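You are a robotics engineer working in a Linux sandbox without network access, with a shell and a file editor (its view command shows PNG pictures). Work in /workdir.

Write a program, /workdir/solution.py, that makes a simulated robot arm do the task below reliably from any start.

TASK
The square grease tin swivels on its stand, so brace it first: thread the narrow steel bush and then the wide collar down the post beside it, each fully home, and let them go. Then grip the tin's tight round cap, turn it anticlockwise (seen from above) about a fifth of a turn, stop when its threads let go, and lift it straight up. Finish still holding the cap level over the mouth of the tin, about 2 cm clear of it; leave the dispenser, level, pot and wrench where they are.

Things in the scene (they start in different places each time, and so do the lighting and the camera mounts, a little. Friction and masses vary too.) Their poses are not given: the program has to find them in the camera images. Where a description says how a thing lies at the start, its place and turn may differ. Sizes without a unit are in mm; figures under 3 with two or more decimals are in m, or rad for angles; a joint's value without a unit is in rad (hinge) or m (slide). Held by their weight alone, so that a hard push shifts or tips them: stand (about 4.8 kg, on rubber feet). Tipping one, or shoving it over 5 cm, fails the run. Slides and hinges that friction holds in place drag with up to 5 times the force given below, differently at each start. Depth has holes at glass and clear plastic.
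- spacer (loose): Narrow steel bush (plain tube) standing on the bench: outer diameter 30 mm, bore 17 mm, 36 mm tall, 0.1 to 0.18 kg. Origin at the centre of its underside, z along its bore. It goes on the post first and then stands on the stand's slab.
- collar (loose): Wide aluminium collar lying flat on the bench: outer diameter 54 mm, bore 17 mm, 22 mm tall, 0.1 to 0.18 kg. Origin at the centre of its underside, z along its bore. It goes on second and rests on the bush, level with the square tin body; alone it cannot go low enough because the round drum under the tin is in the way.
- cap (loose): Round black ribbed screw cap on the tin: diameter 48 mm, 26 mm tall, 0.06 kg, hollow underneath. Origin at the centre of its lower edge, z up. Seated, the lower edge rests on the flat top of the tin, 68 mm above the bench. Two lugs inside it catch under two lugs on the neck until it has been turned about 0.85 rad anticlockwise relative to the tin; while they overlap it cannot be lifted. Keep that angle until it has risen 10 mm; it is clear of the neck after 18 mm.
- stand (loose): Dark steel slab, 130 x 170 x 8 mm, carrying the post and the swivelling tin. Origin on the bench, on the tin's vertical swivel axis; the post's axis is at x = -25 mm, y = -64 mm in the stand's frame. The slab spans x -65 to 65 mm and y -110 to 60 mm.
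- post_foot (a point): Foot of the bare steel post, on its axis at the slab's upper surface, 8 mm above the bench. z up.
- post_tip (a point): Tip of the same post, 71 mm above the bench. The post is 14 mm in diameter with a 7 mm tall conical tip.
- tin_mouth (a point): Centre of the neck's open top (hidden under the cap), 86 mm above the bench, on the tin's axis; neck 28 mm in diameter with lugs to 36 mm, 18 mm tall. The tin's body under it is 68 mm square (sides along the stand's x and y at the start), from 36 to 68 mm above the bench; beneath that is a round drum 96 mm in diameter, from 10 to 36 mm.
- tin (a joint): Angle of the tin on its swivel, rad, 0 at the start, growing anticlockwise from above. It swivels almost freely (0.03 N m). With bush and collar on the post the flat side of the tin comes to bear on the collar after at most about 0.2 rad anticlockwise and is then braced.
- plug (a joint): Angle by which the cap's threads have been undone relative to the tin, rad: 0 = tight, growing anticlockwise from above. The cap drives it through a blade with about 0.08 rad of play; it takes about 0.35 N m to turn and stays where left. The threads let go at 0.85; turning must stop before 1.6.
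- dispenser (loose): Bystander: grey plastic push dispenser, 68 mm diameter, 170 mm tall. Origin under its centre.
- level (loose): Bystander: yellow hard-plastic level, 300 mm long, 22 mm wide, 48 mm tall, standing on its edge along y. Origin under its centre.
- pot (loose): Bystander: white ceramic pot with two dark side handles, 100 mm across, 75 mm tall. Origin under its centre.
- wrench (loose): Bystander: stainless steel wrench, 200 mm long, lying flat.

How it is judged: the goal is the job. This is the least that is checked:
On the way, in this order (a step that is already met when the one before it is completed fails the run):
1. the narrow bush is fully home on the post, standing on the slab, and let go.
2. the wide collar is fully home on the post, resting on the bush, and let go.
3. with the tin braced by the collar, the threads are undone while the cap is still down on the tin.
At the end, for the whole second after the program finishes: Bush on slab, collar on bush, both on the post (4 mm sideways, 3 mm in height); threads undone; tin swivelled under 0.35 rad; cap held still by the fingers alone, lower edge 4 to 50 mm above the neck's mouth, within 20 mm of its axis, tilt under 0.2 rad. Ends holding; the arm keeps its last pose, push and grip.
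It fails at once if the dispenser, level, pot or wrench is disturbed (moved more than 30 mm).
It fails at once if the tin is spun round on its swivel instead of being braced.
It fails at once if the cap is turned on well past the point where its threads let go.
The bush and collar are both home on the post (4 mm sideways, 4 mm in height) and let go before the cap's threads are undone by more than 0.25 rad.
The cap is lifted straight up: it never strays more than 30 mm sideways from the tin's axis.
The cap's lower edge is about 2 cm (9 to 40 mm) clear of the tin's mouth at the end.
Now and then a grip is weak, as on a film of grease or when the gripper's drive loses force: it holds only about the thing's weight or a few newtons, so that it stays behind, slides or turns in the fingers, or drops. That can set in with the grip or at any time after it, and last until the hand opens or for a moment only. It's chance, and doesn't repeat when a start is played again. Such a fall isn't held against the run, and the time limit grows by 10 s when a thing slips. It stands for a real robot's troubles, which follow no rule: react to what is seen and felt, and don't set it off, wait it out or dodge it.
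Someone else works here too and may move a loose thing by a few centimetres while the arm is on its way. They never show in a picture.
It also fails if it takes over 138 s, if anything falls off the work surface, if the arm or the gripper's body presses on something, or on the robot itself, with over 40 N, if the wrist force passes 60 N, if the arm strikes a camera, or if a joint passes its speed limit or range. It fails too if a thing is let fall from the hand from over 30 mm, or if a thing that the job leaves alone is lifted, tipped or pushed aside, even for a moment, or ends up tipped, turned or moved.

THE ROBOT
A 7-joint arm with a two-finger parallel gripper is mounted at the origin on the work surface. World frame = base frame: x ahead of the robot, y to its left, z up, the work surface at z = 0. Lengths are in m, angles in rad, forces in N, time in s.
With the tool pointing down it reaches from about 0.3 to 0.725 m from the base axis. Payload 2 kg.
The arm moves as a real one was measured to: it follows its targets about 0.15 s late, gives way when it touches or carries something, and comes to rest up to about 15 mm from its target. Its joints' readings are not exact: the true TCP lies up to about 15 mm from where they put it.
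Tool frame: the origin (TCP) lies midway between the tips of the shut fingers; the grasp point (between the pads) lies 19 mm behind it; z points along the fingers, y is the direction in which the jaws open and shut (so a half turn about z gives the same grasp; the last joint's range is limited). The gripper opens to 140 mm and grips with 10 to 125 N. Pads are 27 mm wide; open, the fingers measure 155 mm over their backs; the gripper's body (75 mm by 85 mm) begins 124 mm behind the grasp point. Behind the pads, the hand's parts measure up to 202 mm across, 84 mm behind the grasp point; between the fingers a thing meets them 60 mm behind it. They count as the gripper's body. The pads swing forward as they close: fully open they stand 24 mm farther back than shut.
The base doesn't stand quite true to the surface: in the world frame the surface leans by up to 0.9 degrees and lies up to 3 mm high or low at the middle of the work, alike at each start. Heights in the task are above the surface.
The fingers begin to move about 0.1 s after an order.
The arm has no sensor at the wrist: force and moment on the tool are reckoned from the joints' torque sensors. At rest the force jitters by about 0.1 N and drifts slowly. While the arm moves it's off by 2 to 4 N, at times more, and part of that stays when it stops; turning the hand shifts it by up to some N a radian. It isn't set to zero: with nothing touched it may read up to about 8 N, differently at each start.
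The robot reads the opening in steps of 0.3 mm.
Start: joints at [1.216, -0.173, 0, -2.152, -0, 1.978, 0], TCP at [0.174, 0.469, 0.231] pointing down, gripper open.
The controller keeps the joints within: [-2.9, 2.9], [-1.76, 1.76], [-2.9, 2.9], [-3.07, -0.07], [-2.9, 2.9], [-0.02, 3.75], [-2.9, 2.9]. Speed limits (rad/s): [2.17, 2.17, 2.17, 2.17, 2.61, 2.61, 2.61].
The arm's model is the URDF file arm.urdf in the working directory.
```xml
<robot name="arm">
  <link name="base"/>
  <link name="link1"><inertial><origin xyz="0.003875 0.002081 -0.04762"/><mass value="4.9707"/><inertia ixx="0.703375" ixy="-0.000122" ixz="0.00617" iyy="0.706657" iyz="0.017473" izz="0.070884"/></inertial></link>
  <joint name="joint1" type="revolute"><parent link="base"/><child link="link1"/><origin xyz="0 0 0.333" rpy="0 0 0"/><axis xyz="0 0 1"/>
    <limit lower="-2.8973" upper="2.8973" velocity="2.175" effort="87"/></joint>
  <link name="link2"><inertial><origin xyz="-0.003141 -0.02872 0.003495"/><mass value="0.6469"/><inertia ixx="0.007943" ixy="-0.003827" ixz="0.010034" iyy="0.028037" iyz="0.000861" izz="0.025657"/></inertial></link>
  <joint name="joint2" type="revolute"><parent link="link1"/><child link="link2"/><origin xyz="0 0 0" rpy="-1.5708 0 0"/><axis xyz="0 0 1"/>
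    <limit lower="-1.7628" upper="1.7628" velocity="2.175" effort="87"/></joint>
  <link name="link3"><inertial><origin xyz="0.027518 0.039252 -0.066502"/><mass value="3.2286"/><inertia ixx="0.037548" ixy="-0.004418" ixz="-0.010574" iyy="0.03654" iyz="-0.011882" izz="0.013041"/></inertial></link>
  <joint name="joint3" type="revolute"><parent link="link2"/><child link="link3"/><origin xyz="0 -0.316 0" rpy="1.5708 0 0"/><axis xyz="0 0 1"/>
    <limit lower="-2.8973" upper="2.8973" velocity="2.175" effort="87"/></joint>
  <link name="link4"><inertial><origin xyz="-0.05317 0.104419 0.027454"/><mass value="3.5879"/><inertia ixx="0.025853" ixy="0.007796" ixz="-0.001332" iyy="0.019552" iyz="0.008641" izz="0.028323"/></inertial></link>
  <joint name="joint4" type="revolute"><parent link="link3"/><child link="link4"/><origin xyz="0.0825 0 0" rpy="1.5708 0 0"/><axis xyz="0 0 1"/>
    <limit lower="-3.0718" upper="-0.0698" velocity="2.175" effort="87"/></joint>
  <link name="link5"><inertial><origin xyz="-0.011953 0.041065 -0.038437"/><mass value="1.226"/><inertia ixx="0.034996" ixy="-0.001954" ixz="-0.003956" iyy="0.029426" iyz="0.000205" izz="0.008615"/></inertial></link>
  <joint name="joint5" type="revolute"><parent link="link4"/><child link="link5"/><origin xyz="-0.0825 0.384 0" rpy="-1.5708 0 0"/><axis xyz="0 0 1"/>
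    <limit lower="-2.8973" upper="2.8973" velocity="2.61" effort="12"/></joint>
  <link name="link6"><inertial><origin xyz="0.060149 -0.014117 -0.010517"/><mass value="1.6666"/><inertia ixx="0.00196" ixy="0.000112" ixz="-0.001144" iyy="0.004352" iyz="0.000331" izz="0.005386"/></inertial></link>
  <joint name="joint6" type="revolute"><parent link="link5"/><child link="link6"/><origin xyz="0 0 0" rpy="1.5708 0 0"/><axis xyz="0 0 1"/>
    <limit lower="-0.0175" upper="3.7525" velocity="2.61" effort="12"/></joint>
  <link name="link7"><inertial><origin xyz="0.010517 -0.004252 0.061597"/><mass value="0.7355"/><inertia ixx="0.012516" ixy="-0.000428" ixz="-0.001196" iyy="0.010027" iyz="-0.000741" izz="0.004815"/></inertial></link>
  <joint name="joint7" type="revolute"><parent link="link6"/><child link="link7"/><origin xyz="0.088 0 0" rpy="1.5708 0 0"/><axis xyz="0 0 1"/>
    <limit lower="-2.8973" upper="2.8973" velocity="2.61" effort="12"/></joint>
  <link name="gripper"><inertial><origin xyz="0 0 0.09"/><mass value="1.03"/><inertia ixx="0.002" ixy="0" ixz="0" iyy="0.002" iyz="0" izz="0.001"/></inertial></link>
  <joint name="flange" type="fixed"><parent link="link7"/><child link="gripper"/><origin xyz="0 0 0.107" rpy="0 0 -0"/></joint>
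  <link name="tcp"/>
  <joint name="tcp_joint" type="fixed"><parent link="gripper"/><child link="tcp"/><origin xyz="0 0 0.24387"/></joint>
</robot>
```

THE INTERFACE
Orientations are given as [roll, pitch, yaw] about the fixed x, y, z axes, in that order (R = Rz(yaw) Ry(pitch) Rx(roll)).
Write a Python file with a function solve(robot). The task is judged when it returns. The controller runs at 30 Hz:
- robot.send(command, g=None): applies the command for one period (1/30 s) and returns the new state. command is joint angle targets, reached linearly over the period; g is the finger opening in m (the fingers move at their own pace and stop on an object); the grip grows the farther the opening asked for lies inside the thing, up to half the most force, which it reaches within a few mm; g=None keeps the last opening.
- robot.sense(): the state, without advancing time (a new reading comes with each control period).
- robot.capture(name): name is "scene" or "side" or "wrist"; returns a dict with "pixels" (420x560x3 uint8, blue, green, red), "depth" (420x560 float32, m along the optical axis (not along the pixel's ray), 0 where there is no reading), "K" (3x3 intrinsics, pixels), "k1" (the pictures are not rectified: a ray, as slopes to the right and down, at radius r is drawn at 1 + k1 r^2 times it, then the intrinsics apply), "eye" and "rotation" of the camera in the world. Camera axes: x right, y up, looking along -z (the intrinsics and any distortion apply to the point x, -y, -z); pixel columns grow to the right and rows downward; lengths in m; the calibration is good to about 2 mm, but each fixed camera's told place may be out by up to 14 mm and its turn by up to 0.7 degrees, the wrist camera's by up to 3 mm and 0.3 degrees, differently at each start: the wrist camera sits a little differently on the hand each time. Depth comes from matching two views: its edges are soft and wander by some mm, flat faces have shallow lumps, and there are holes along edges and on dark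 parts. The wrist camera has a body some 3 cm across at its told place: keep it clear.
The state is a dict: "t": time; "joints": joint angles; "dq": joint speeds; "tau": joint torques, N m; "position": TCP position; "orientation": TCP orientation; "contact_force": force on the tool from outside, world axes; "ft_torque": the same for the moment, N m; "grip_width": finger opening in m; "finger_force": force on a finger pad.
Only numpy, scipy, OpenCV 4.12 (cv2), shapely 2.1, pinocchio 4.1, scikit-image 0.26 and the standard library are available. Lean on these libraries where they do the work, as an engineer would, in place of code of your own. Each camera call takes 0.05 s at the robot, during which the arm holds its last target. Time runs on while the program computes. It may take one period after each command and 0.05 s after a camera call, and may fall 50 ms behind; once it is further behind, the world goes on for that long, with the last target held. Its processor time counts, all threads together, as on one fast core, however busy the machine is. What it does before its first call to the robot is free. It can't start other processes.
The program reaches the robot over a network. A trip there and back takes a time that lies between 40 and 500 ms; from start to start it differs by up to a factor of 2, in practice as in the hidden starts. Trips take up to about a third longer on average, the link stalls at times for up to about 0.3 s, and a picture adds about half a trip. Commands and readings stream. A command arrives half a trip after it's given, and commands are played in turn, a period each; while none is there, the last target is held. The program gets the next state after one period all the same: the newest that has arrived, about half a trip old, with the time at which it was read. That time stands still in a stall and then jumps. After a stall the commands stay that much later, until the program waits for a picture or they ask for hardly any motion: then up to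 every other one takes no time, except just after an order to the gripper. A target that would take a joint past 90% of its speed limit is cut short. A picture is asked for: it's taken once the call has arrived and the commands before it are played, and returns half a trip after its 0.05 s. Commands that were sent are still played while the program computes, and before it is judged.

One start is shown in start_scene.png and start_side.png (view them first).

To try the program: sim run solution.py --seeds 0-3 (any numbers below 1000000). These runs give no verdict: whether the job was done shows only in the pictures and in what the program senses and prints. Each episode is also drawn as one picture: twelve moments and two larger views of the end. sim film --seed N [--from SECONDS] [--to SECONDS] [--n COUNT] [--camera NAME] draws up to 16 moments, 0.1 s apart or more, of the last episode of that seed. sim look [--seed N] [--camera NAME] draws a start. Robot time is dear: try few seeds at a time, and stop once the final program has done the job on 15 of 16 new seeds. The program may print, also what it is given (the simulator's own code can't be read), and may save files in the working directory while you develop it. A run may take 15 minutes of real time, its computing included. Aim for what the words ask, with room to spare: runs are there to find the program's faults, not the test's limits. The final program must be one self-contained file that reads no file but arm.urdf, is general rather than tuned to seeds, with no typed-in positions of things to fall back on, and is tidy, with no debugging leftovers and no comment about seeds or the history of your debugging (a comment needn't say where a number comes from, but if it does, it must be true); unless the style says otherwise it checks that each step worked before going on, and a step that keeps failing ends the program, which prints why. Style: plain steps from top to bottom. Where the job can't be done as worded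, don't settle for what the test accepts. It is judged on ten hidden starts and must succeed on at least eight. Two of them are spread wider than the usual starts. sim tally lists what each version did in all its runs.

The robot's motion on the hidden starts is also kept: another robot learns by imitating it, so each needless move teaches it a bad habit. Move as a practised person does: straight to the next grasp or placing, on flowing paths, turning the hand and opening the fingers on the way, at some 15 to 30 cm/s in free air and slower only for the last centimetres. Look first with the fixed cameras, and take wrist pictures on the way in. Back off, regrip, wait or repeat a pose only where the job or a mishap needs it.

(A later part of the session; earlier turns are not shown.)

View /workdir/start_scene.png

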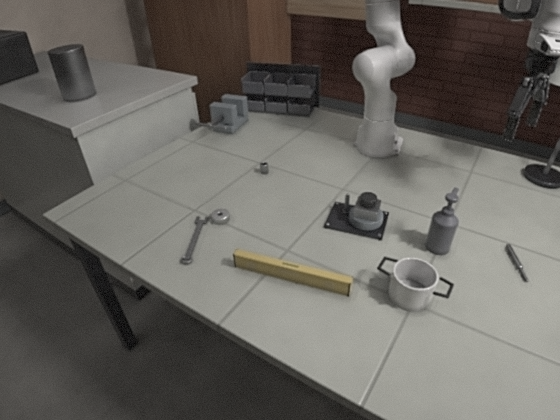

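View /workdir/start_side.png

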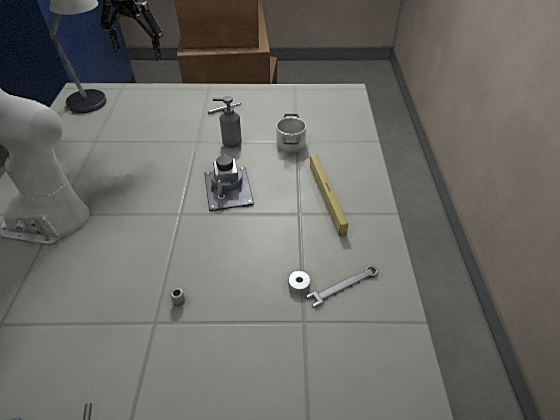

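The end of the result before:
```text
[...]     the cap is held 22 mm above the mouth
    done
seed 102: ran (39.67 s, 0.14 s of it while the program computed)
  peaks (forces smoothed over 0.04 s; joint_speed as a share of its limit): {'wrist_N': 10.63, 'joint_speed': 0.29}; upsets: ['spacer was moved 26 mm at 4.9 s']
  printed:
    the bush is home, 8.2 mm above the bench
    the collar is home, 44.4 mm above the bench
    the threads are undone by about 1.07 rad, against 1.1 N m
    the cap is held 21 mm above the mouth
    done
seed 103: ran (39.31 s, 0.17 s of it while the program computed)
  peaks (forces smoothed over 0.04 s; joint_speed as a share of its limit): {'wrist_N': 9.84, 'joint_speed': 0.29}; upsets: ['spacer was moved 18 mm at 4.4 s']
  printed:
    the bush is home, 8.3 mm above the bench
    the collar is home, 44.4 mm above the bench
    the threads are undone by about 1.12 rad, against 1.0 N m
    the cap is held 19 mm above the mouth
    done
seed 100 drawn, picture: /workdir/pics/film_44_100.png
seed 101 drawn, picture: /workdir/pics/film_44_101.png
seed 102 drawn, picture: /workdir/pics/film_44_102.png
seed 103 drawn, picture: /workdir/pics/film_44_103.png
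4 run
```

```bash
cd /workdir; cat > ends.py <<'E'
import sys,glob,cv2,numpy as np,os
I=[]
for s in sys.argv[1:]:
    im=cv2.imread(max(glob.glob(f'pics/film_*_{s}.png'),key=os.path.getmtime))
    o=np.hstack([np.vstack([im[:225,:300],im[450:675,900:]]),im[675:1125]]);cv2.putText(o,s,(310,40),0,1,(0,0,255),2);I.append(cv2.resize(o,None,fx=.7,fy=.7,interpolation=cv2.INTER_AREA))
cv2.imwrite('m.png',np.vstack([np.hstack(I[i:i+2]) for i in range(0,len(I),2)]))
E
sim run solution.py --seeds 104-107 | grep -v drawn; python3 ends.py 100 101 102 103 104 105 106 107
```

View /workdir/m.png

```text
seed 104: ran (39.24 s, 0.12 s of it while the program computed)
  peaks (forces smoothed over 0.04 s; joint_speed as a share of its limit): {'wrist_N': 8.69, 'joint_speed': 0.29}
  printed:
    the bush is home, 8.1 mm above the bench
    the collar is home, 44.2 mm above the bench
    the threads are undone by about 1.21 rad, against 0.6 N m
    the cap is held 21 mm above the mouth
    done
seed 105: ran (40.26 s, 0.13 s of it while the program computed)
  peaks (forces smoothed over 0.04 s; joint_speed as a share of its limit): {'wrist_N': 16.18, 'joint_speed': 0.33}; upsets: ['spacer was moved 29 mm at 5.2 s']
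  printed:
    the bush is home, 8.1 mm above the bench
    the collar is home, 44.3 mm above the bench
    the threads are undone by about 1.05 rad, against 1.2 N m
    the cap is held 18 mm above the mouth
    done
seed 106: ran (35.92 s, 0.18 s of it while the program computed)
  peaks (forces smoothed over 0.04 s; joint_speed as a share of its limit): {'wrist_N': 10.65, 'joint_speed': 0.29}
  printed:
    the bush is home, 8.0 mm above the bench
    the collar is home, 44.3 mm above the bench
    the threads are undone by about 1.07 rad, against 1.1 N m
    the cap is held 22 mm above the mouth
    done
seed 107: ran (36.36 s, 0.18 s of it while the program computed)
  peaks (forces smoothed over 0.04 s; joint_speed as a share of its limit): {'wrist_N': 10.49, 'joint_speed': 0.31}
  printed:
    the bush is home, 8.2 mm above the bench
    the collar is home, 44.4 mm above the bench
    the threads are undone by about 1.22 rad, against 0.6 N m
    the cap is held 22 mm above the mouth
    done
4 run
```

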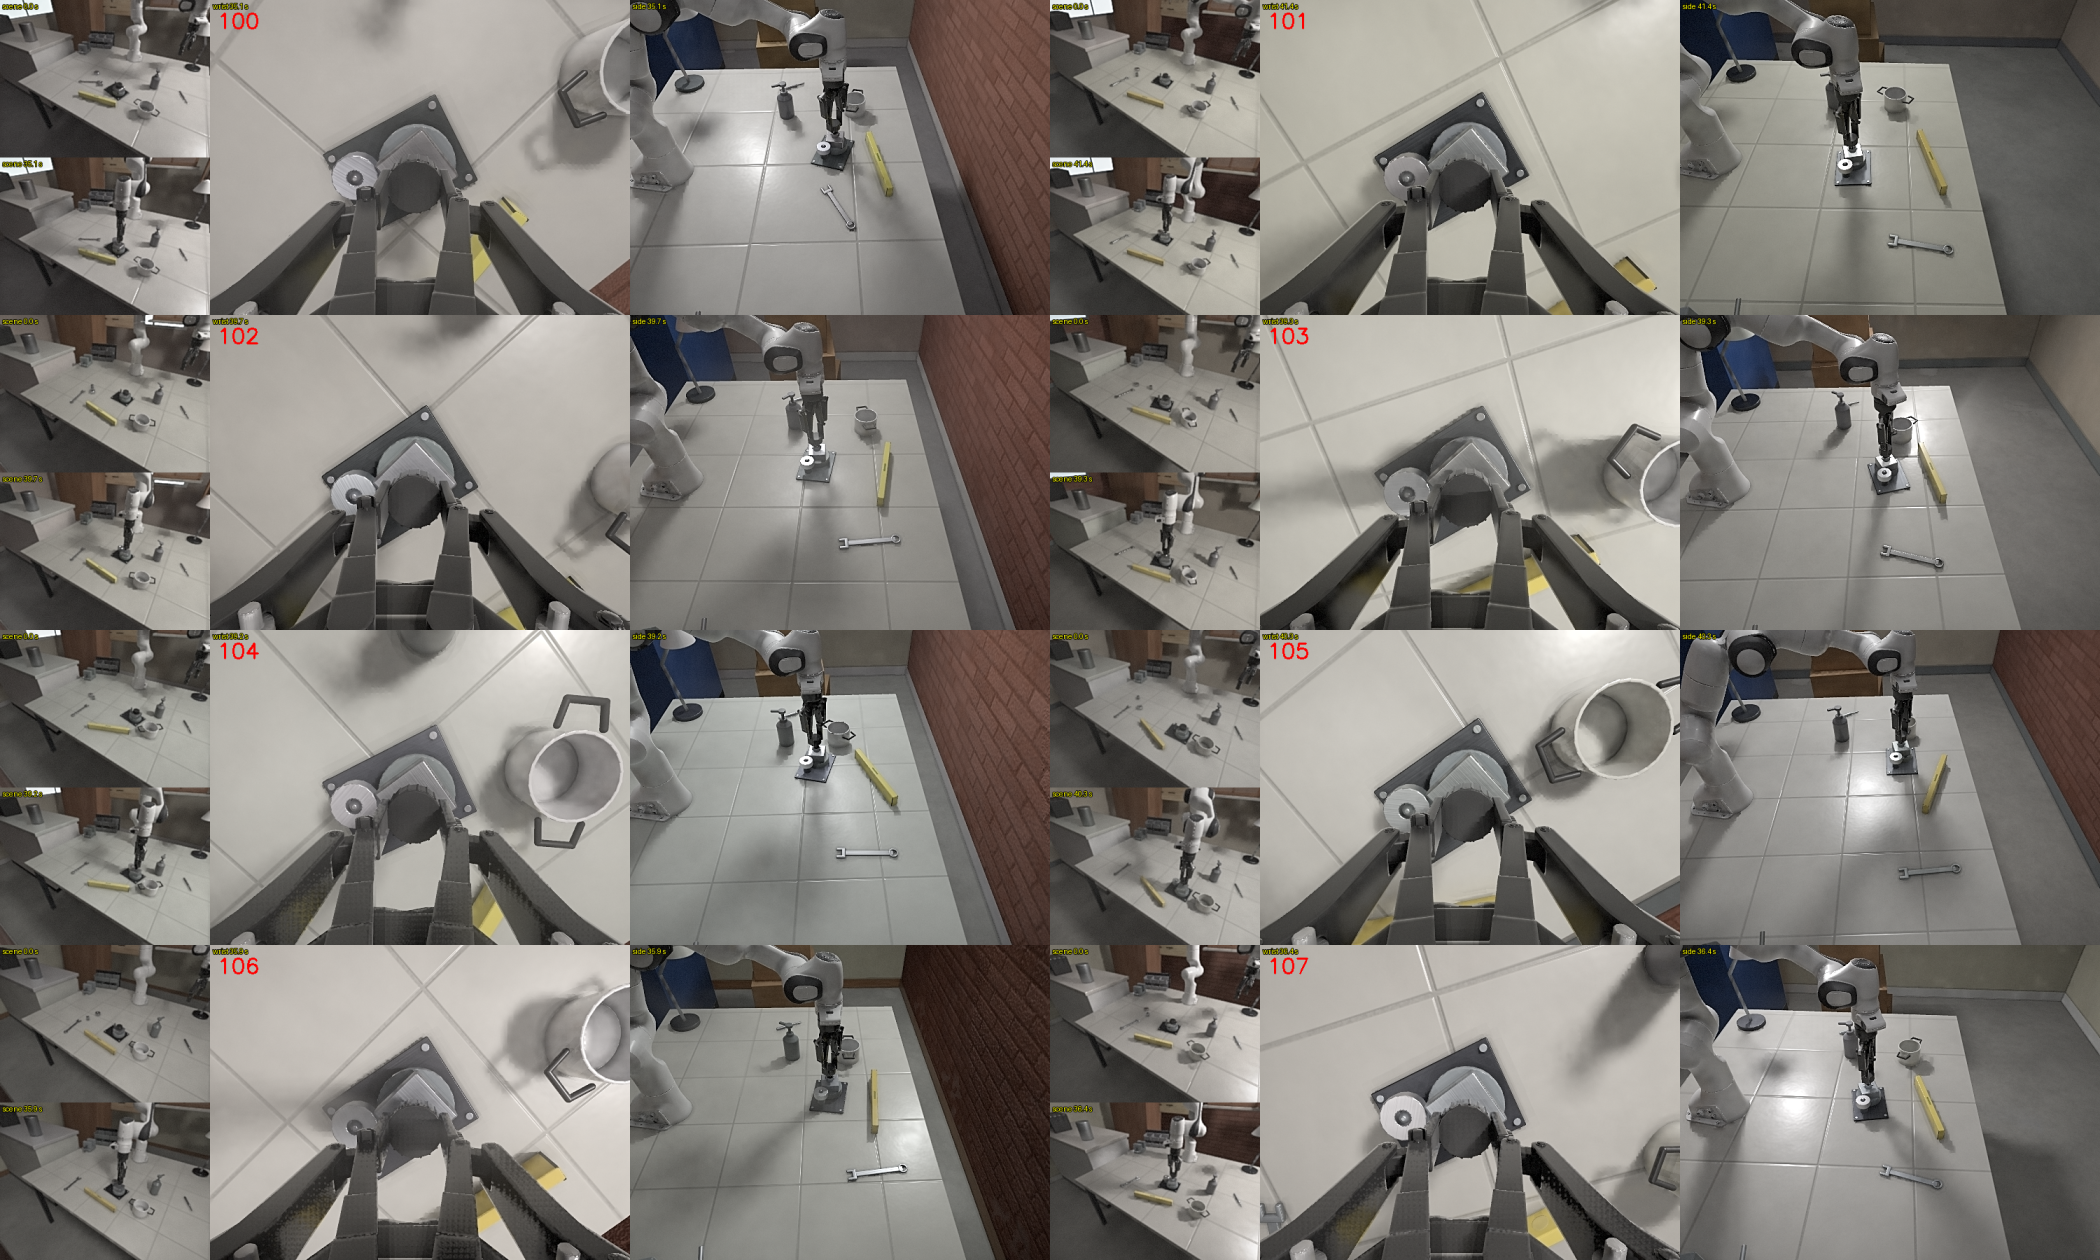

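```bash
cd /workdir; sim run solution.py --seeds 108-111 | grep -v drawn; sim run solution.py --seeds 112-115 | grep -v drawn; python3 ends.py 108 109 110 111 112 113 114 115
```

View /workdir/m.png

```text
seed 108: ran (35.2 s, 0.18 s of it while the program computed)
  peaks (forces smoothed over 0.04 s; joint_speed as a share of its limit): {'wrist_N': 9.0, 'joint_speed': 0.3}; upsets: ['spacer was moved 27 mm at 4.3 s']
  printed:
    the bush is home, 8.0 mm above the bench
    the collar is home, 44.1 mm above the bench
    the threads are undone by about 1.22 rad, against 0.6 N m
    the cap is held 21 mm above the mouth
    done
seed 109: ran (36.08 s, 0.19 s of it while the program computed)
  peaks (forces smoothed over 0.04 s; joint_speed as a share of its limit): {'wrist_N': 12.13, 'joint_speed': 0.36}
  printed:
    the bush is home, 8.1 mm above the bench
    the collar is home, 44.3 mm above the bench
    the threads are undone by about 1.19 rad, against 0.7 N m
    the cap is held 21 mm above the mouth
    done
seed 110: ran (43.07 s, 0.12 s of it while the program computed)
  peaks (forces smoothed over 0.04 s; joint_speed as a share of its limit): {'wrist_N': 8.24, 'joint_speed': 0.29}
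  printed:
    the bush is home, 8.2 mm above the bench
    the grip on the collar went weak: gripping it again
    the collar is home, 44.4 mm above the bench
    the threads are undone by about 1.07 rad, against 1.1 N m
    the cap is held 21 mm above the mouth
    done
seed 111: ran (39.72 s, 0.19 s of it while the program computed)
  peaks (forces smoothed over 0.04 s; joint_speed as a share of its limit): {'wrist_N': 9.95, 'joint_speed': 0.39}
  printed:
    the bush is home, 8.1 mm above the bench
    the collar is home, 44.2 mm above the bench
    the threads are undone by about 1.16 rad, against 0.8 N m
    the cap is held 21 mm above the mouth
    done
4 run
seed 112: ran (37.64 s, 0.18 s of it while the program computed)
  peaks (forces smoothed over 0.04 s; joint_speed as a share of its limit): {'wrist_N': 10.72, 'joint_speed': 0.29}
  printed:
    the bush is home, 8.3 mm above the bench
    the collar is home, 44.5 mm above the bench
    the threads are undone by about 1.22 rad, against 0.6 N m
    the cap is held 21 mm above the mouth
    done
seed 113: ran (36.5 s, 0.18 s of it while the program computed)
  peaks (forces smoothed over 0.04 s; joint_speed as a share of its limit): {'wrist_N': 13.19, 'joint_speed': 0.42}
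  printed:
    the bush is home, 8.1 mm above the bench
    the collar is home, 44.3 mm above the bench
    the threads are undone by about 1.21 rad, against 0.6 N m
    the cap is held 21 mm above the mouth
    done
seed 114: ran (37.83 s, 0.13 s of it while the program computed)
  peaks (forces smoothed over 0.04 s; joint_speed as a share of its limit): {'wrist_N': 11.54, 'joint_speed': 0.3}
  printed:
    the bush is home, 8.2 mm above the bench
    the collar is home, 44.5 mm above the bench
    the threads are undone by about 1.07 rad, against 1.1 N m
    the cap is held 22 mm above the mouth
    done
seed 115: ran (38.46 s, 0.18 s of it while the program computed)
  peaks (forces smoothed over 0.04 s; joint_speed as a share of its limit): {'wrist_N': 10.7, 'joint_speed': 0.35}
  printed:
    the bush is home, 8.2 mm above the bench
    the collar is home, 44.2 mm above the bench
    the cap turned in the fingers: gripping it again
    the threads are undone by about 1.06 rad, against 1.1 N m
    the cap is held 21 mm above the mouth
    done
4 run
```

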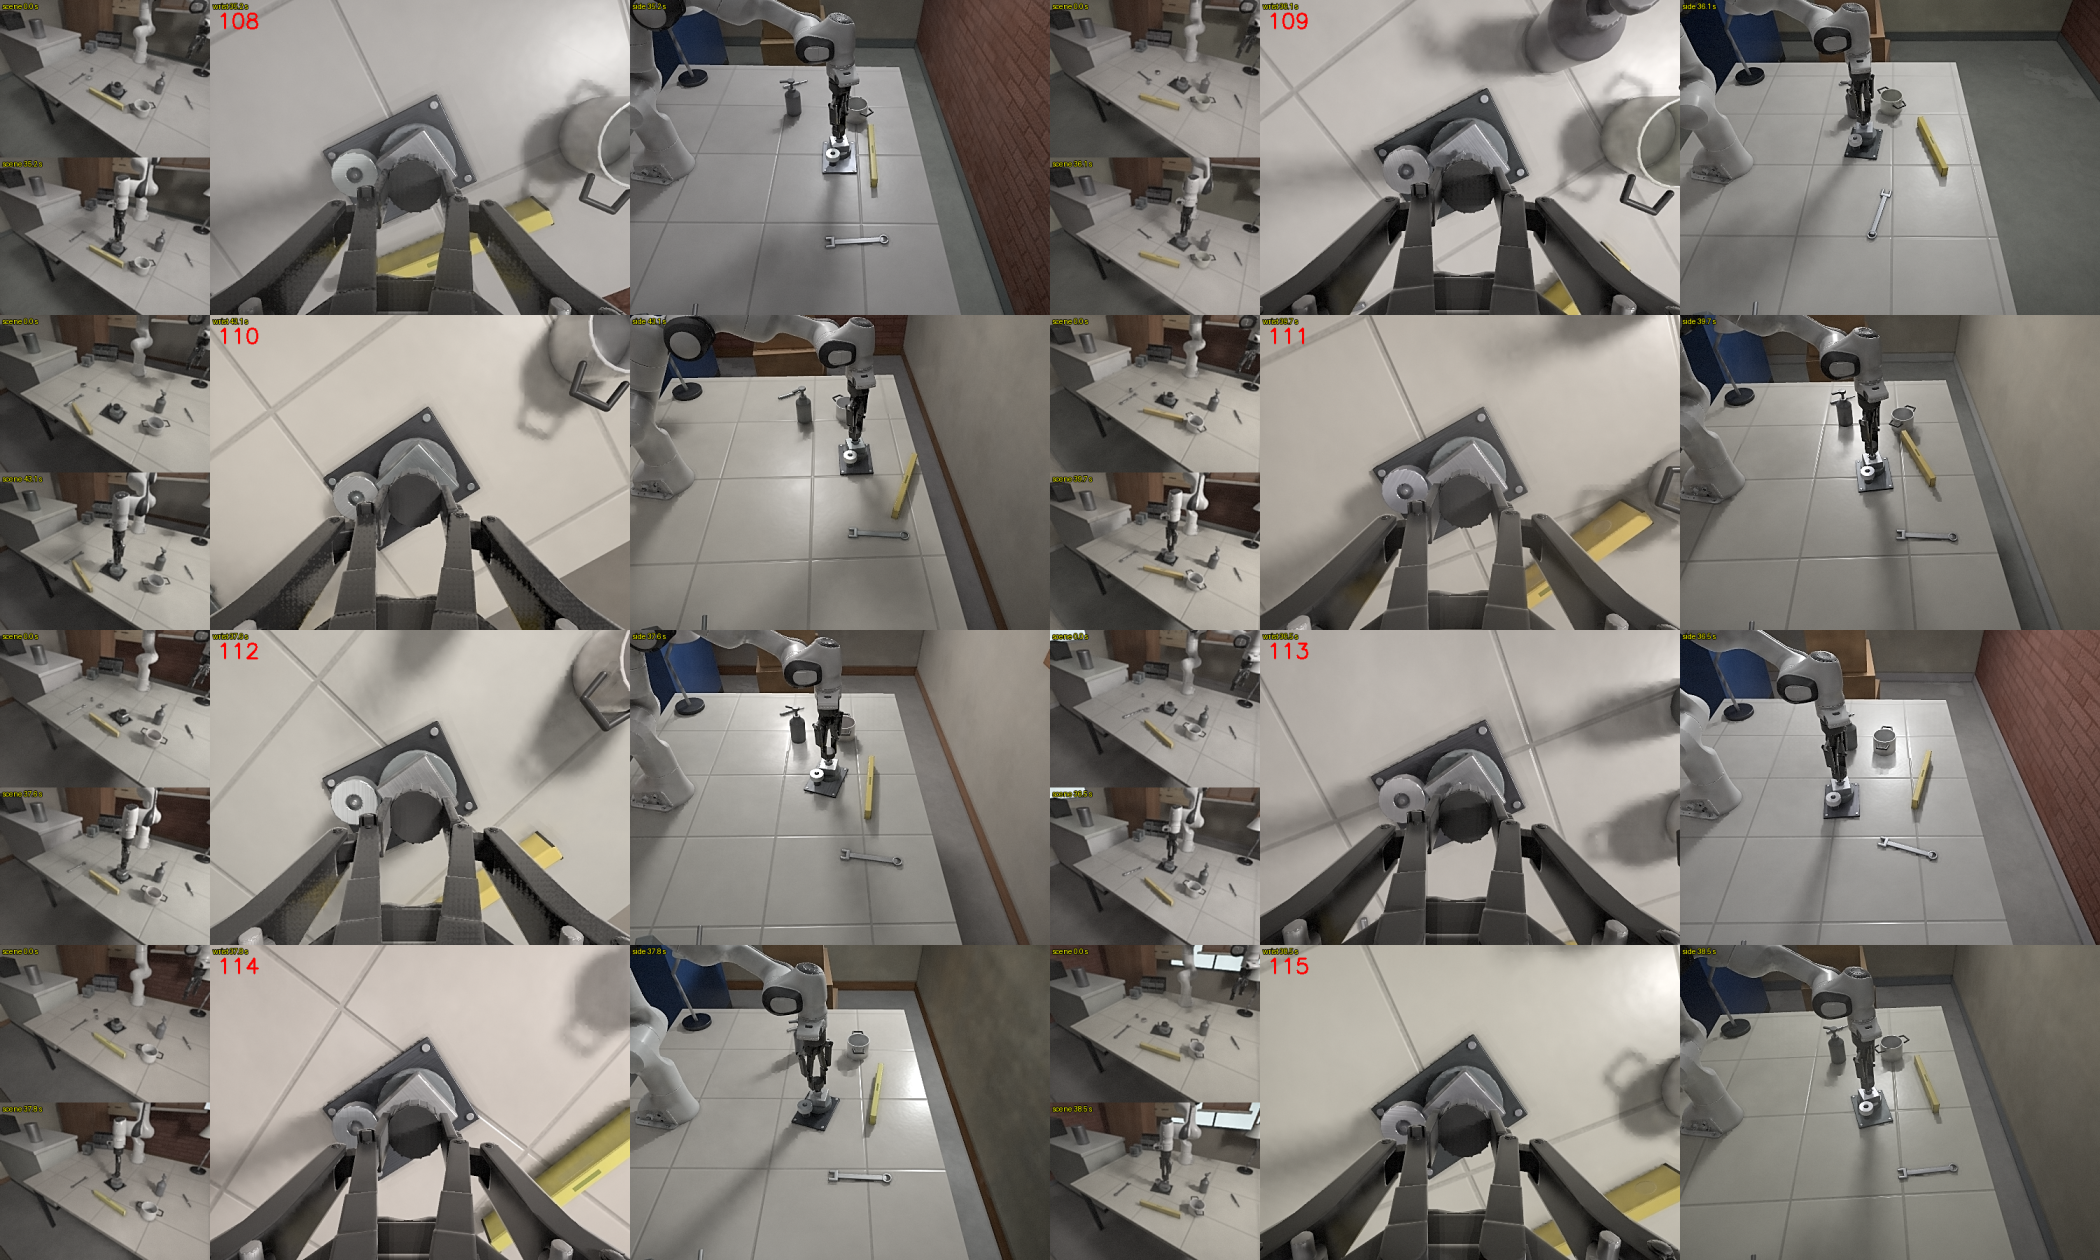

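```bash
cd /workdir; python3 -c "
import cv2,glob,numpy as np
R=[]
for s in (100,109,104,105):
    im=cv2.imread(glob.glob(f'pics/film_*_{s}.png')[0]);a=im[:225,:300][70:190,80:280];b=im[450:675,900:][70:190,80:280]
    R.append(cv2.resize(np.hstack([a,b,np.clip(cv2.absdiff(a,b).astype(int)*3,0,255).astype('u1')]),None,fx=3,fy=3,interpolation=cv2.INTER_CUBIC))
cv2.imwrite('pics/diff.png',np.vstack(R))"; mkdir -p dev; mv data *.txt m*.png $(ls *.py | grep -v '^solution.py$') dev/; rm -rf __pycache__; ls; grep -n -i -E "dev|seed|debug" solution.py; sim tally | tail -25
```

View /workdir/pics/diff.png

```text
arm.urdf
dev
pics
solution.py
start_scene.png
start_side.png
versions 1-5: 16 runs
version 6, dev.py: 2 runs, on seeds 1,4; peak wrist force 26 N, highest fall 0 mm, largest shift of a thing to be left alone 0 mm
version 7, dev.py: 2 runs, on seeds 4-5; peak wrist force 12 N, highest fall 0 mm, largest shift of a thing to be left alone 0 mm
version 8, dev.py: 4 runs, on seeds 6-9; peak wrist force 10 N, highest fall 0 mm, largest shift of a thing to be left alone 0 mm
version 9, dev.py: 4 runs, on seeds 6,8-10; peak wrist force 10 N, highest fall 0 mm, largest shift of a thing to be left alone 0 mm
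version 10, dev.py: 3 runs, on seeds 11-13; peak wrist force 12 N, highest fall 63 mm, largest shift of a thing to be left alone 0 mm
version 11, dev.py: 3 runs, on seeds 12-14; peak wrist force 9 N, highest fall 74 mm, largest shift of a thing to be left alone 0 mm
version 12, dev.py: 2 runs, on seeds 12,14; peak wrist force 11 N, highest fall 72 mm, largest shift of a thing to be left alone 2 mm
version 13, dev.py: 1 runs, on seeds 15; peak wrist force 56 N, highest fall 10 mm, largest shift of a thing to be left alone 0 mm
version 14, dev.py: 1 runs, on seeds 16; peak wrist force 55 N, highest fall 63 mm, largest shift of a thing to be left alone 0 mm
version 15, dev.py: 1 runs, on seeds 15; peak wrist force 26 N, highest fall 74 mm, largest shift of a thing to be left alone 0 mm
version 16, dev.py: 1 runs, on seeds 16; peak wrist force 28 N, highest fall 73 mm, largest shift of a thing to be left alone 0 mm
version 17, solution.py as it stands: 16 runs, on seeds 100-115; peak wrist force 16 N, highest fall 0 mm, largest shift of a thing to be left alone 0 mm
```

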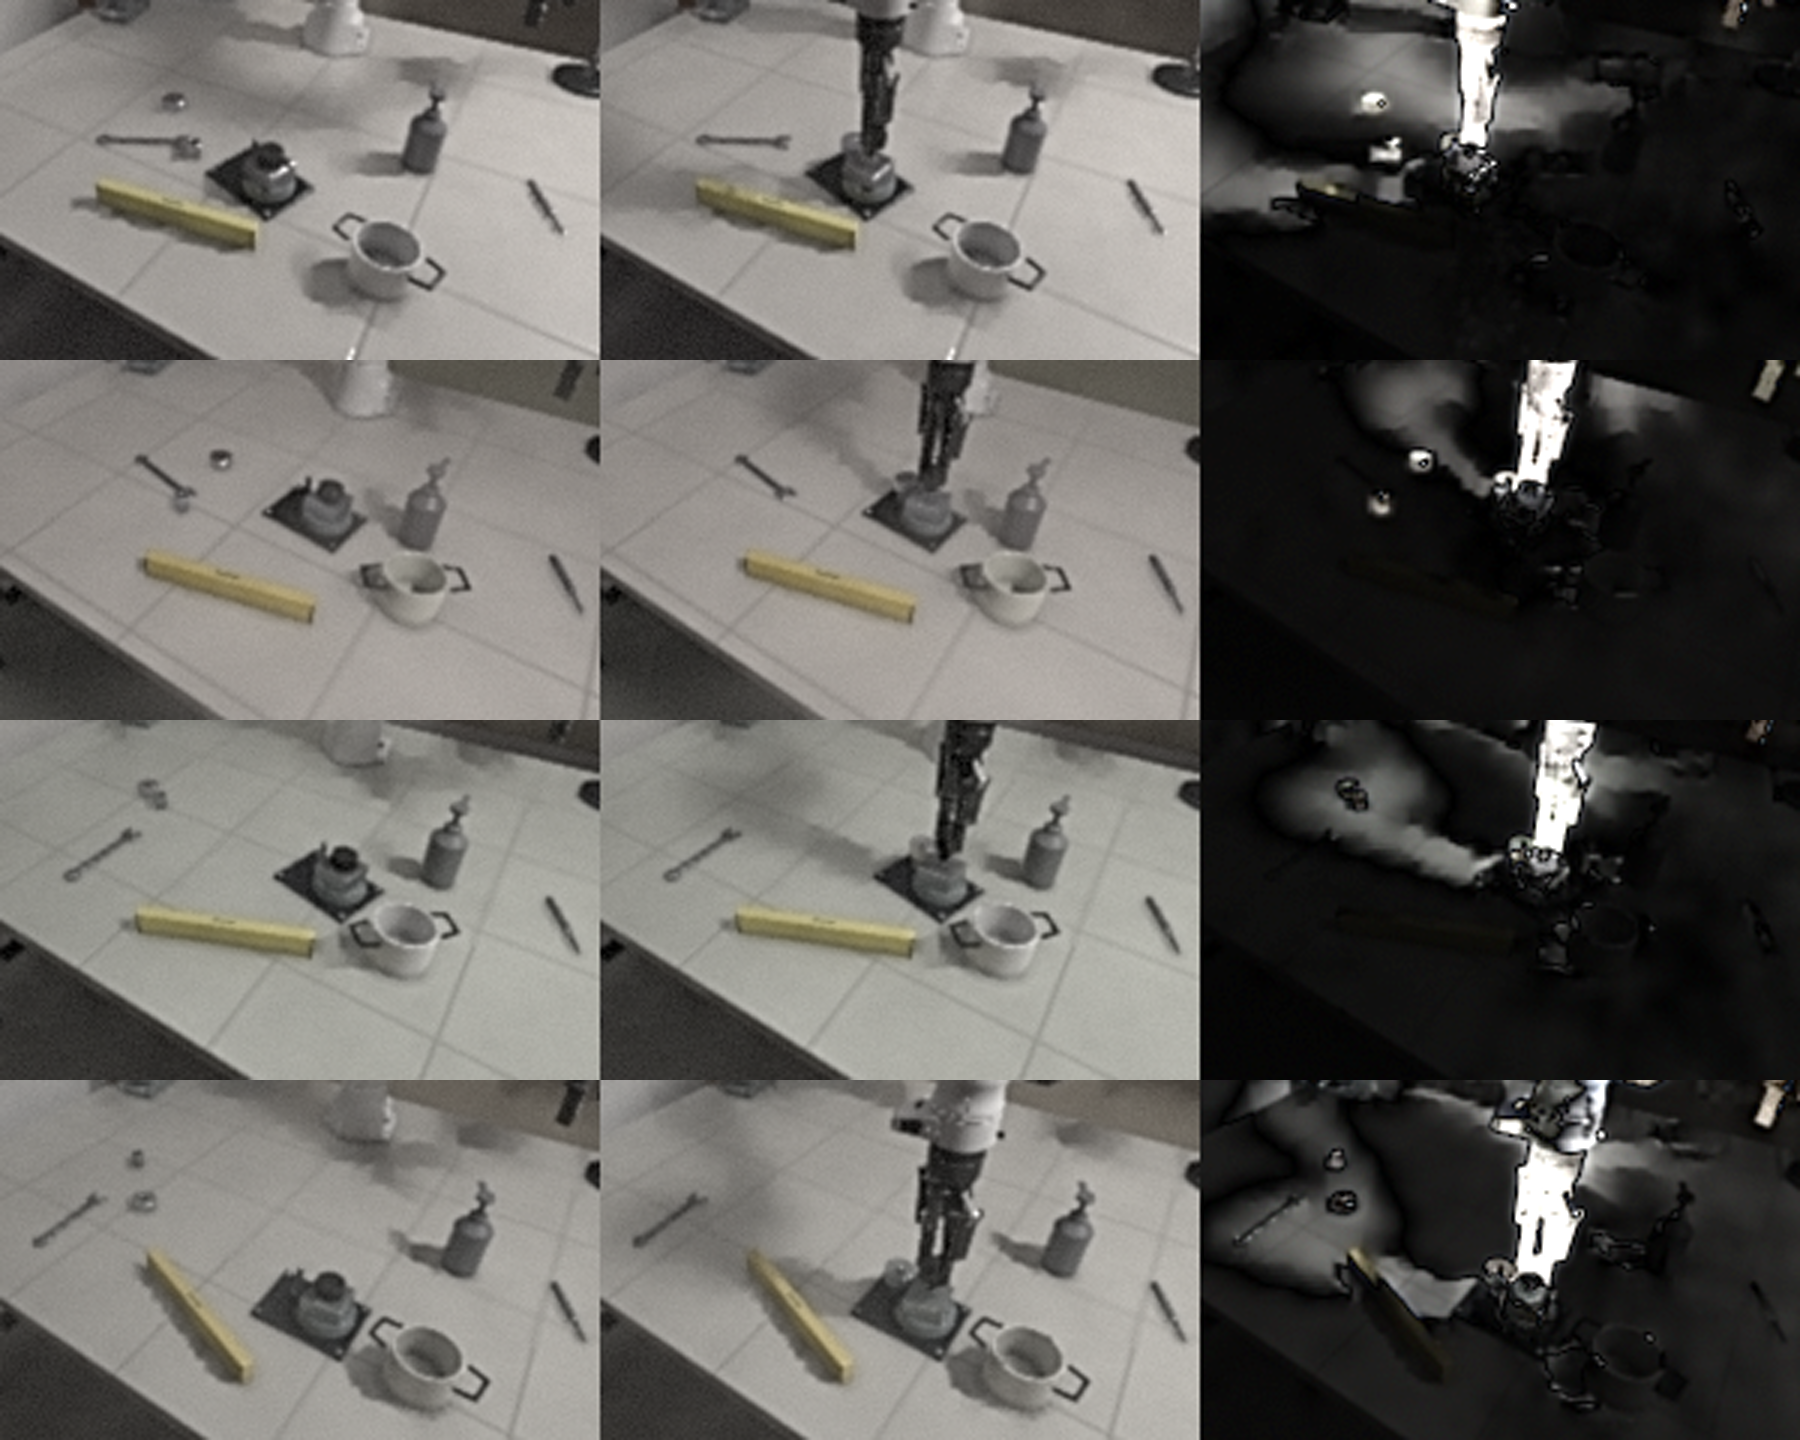

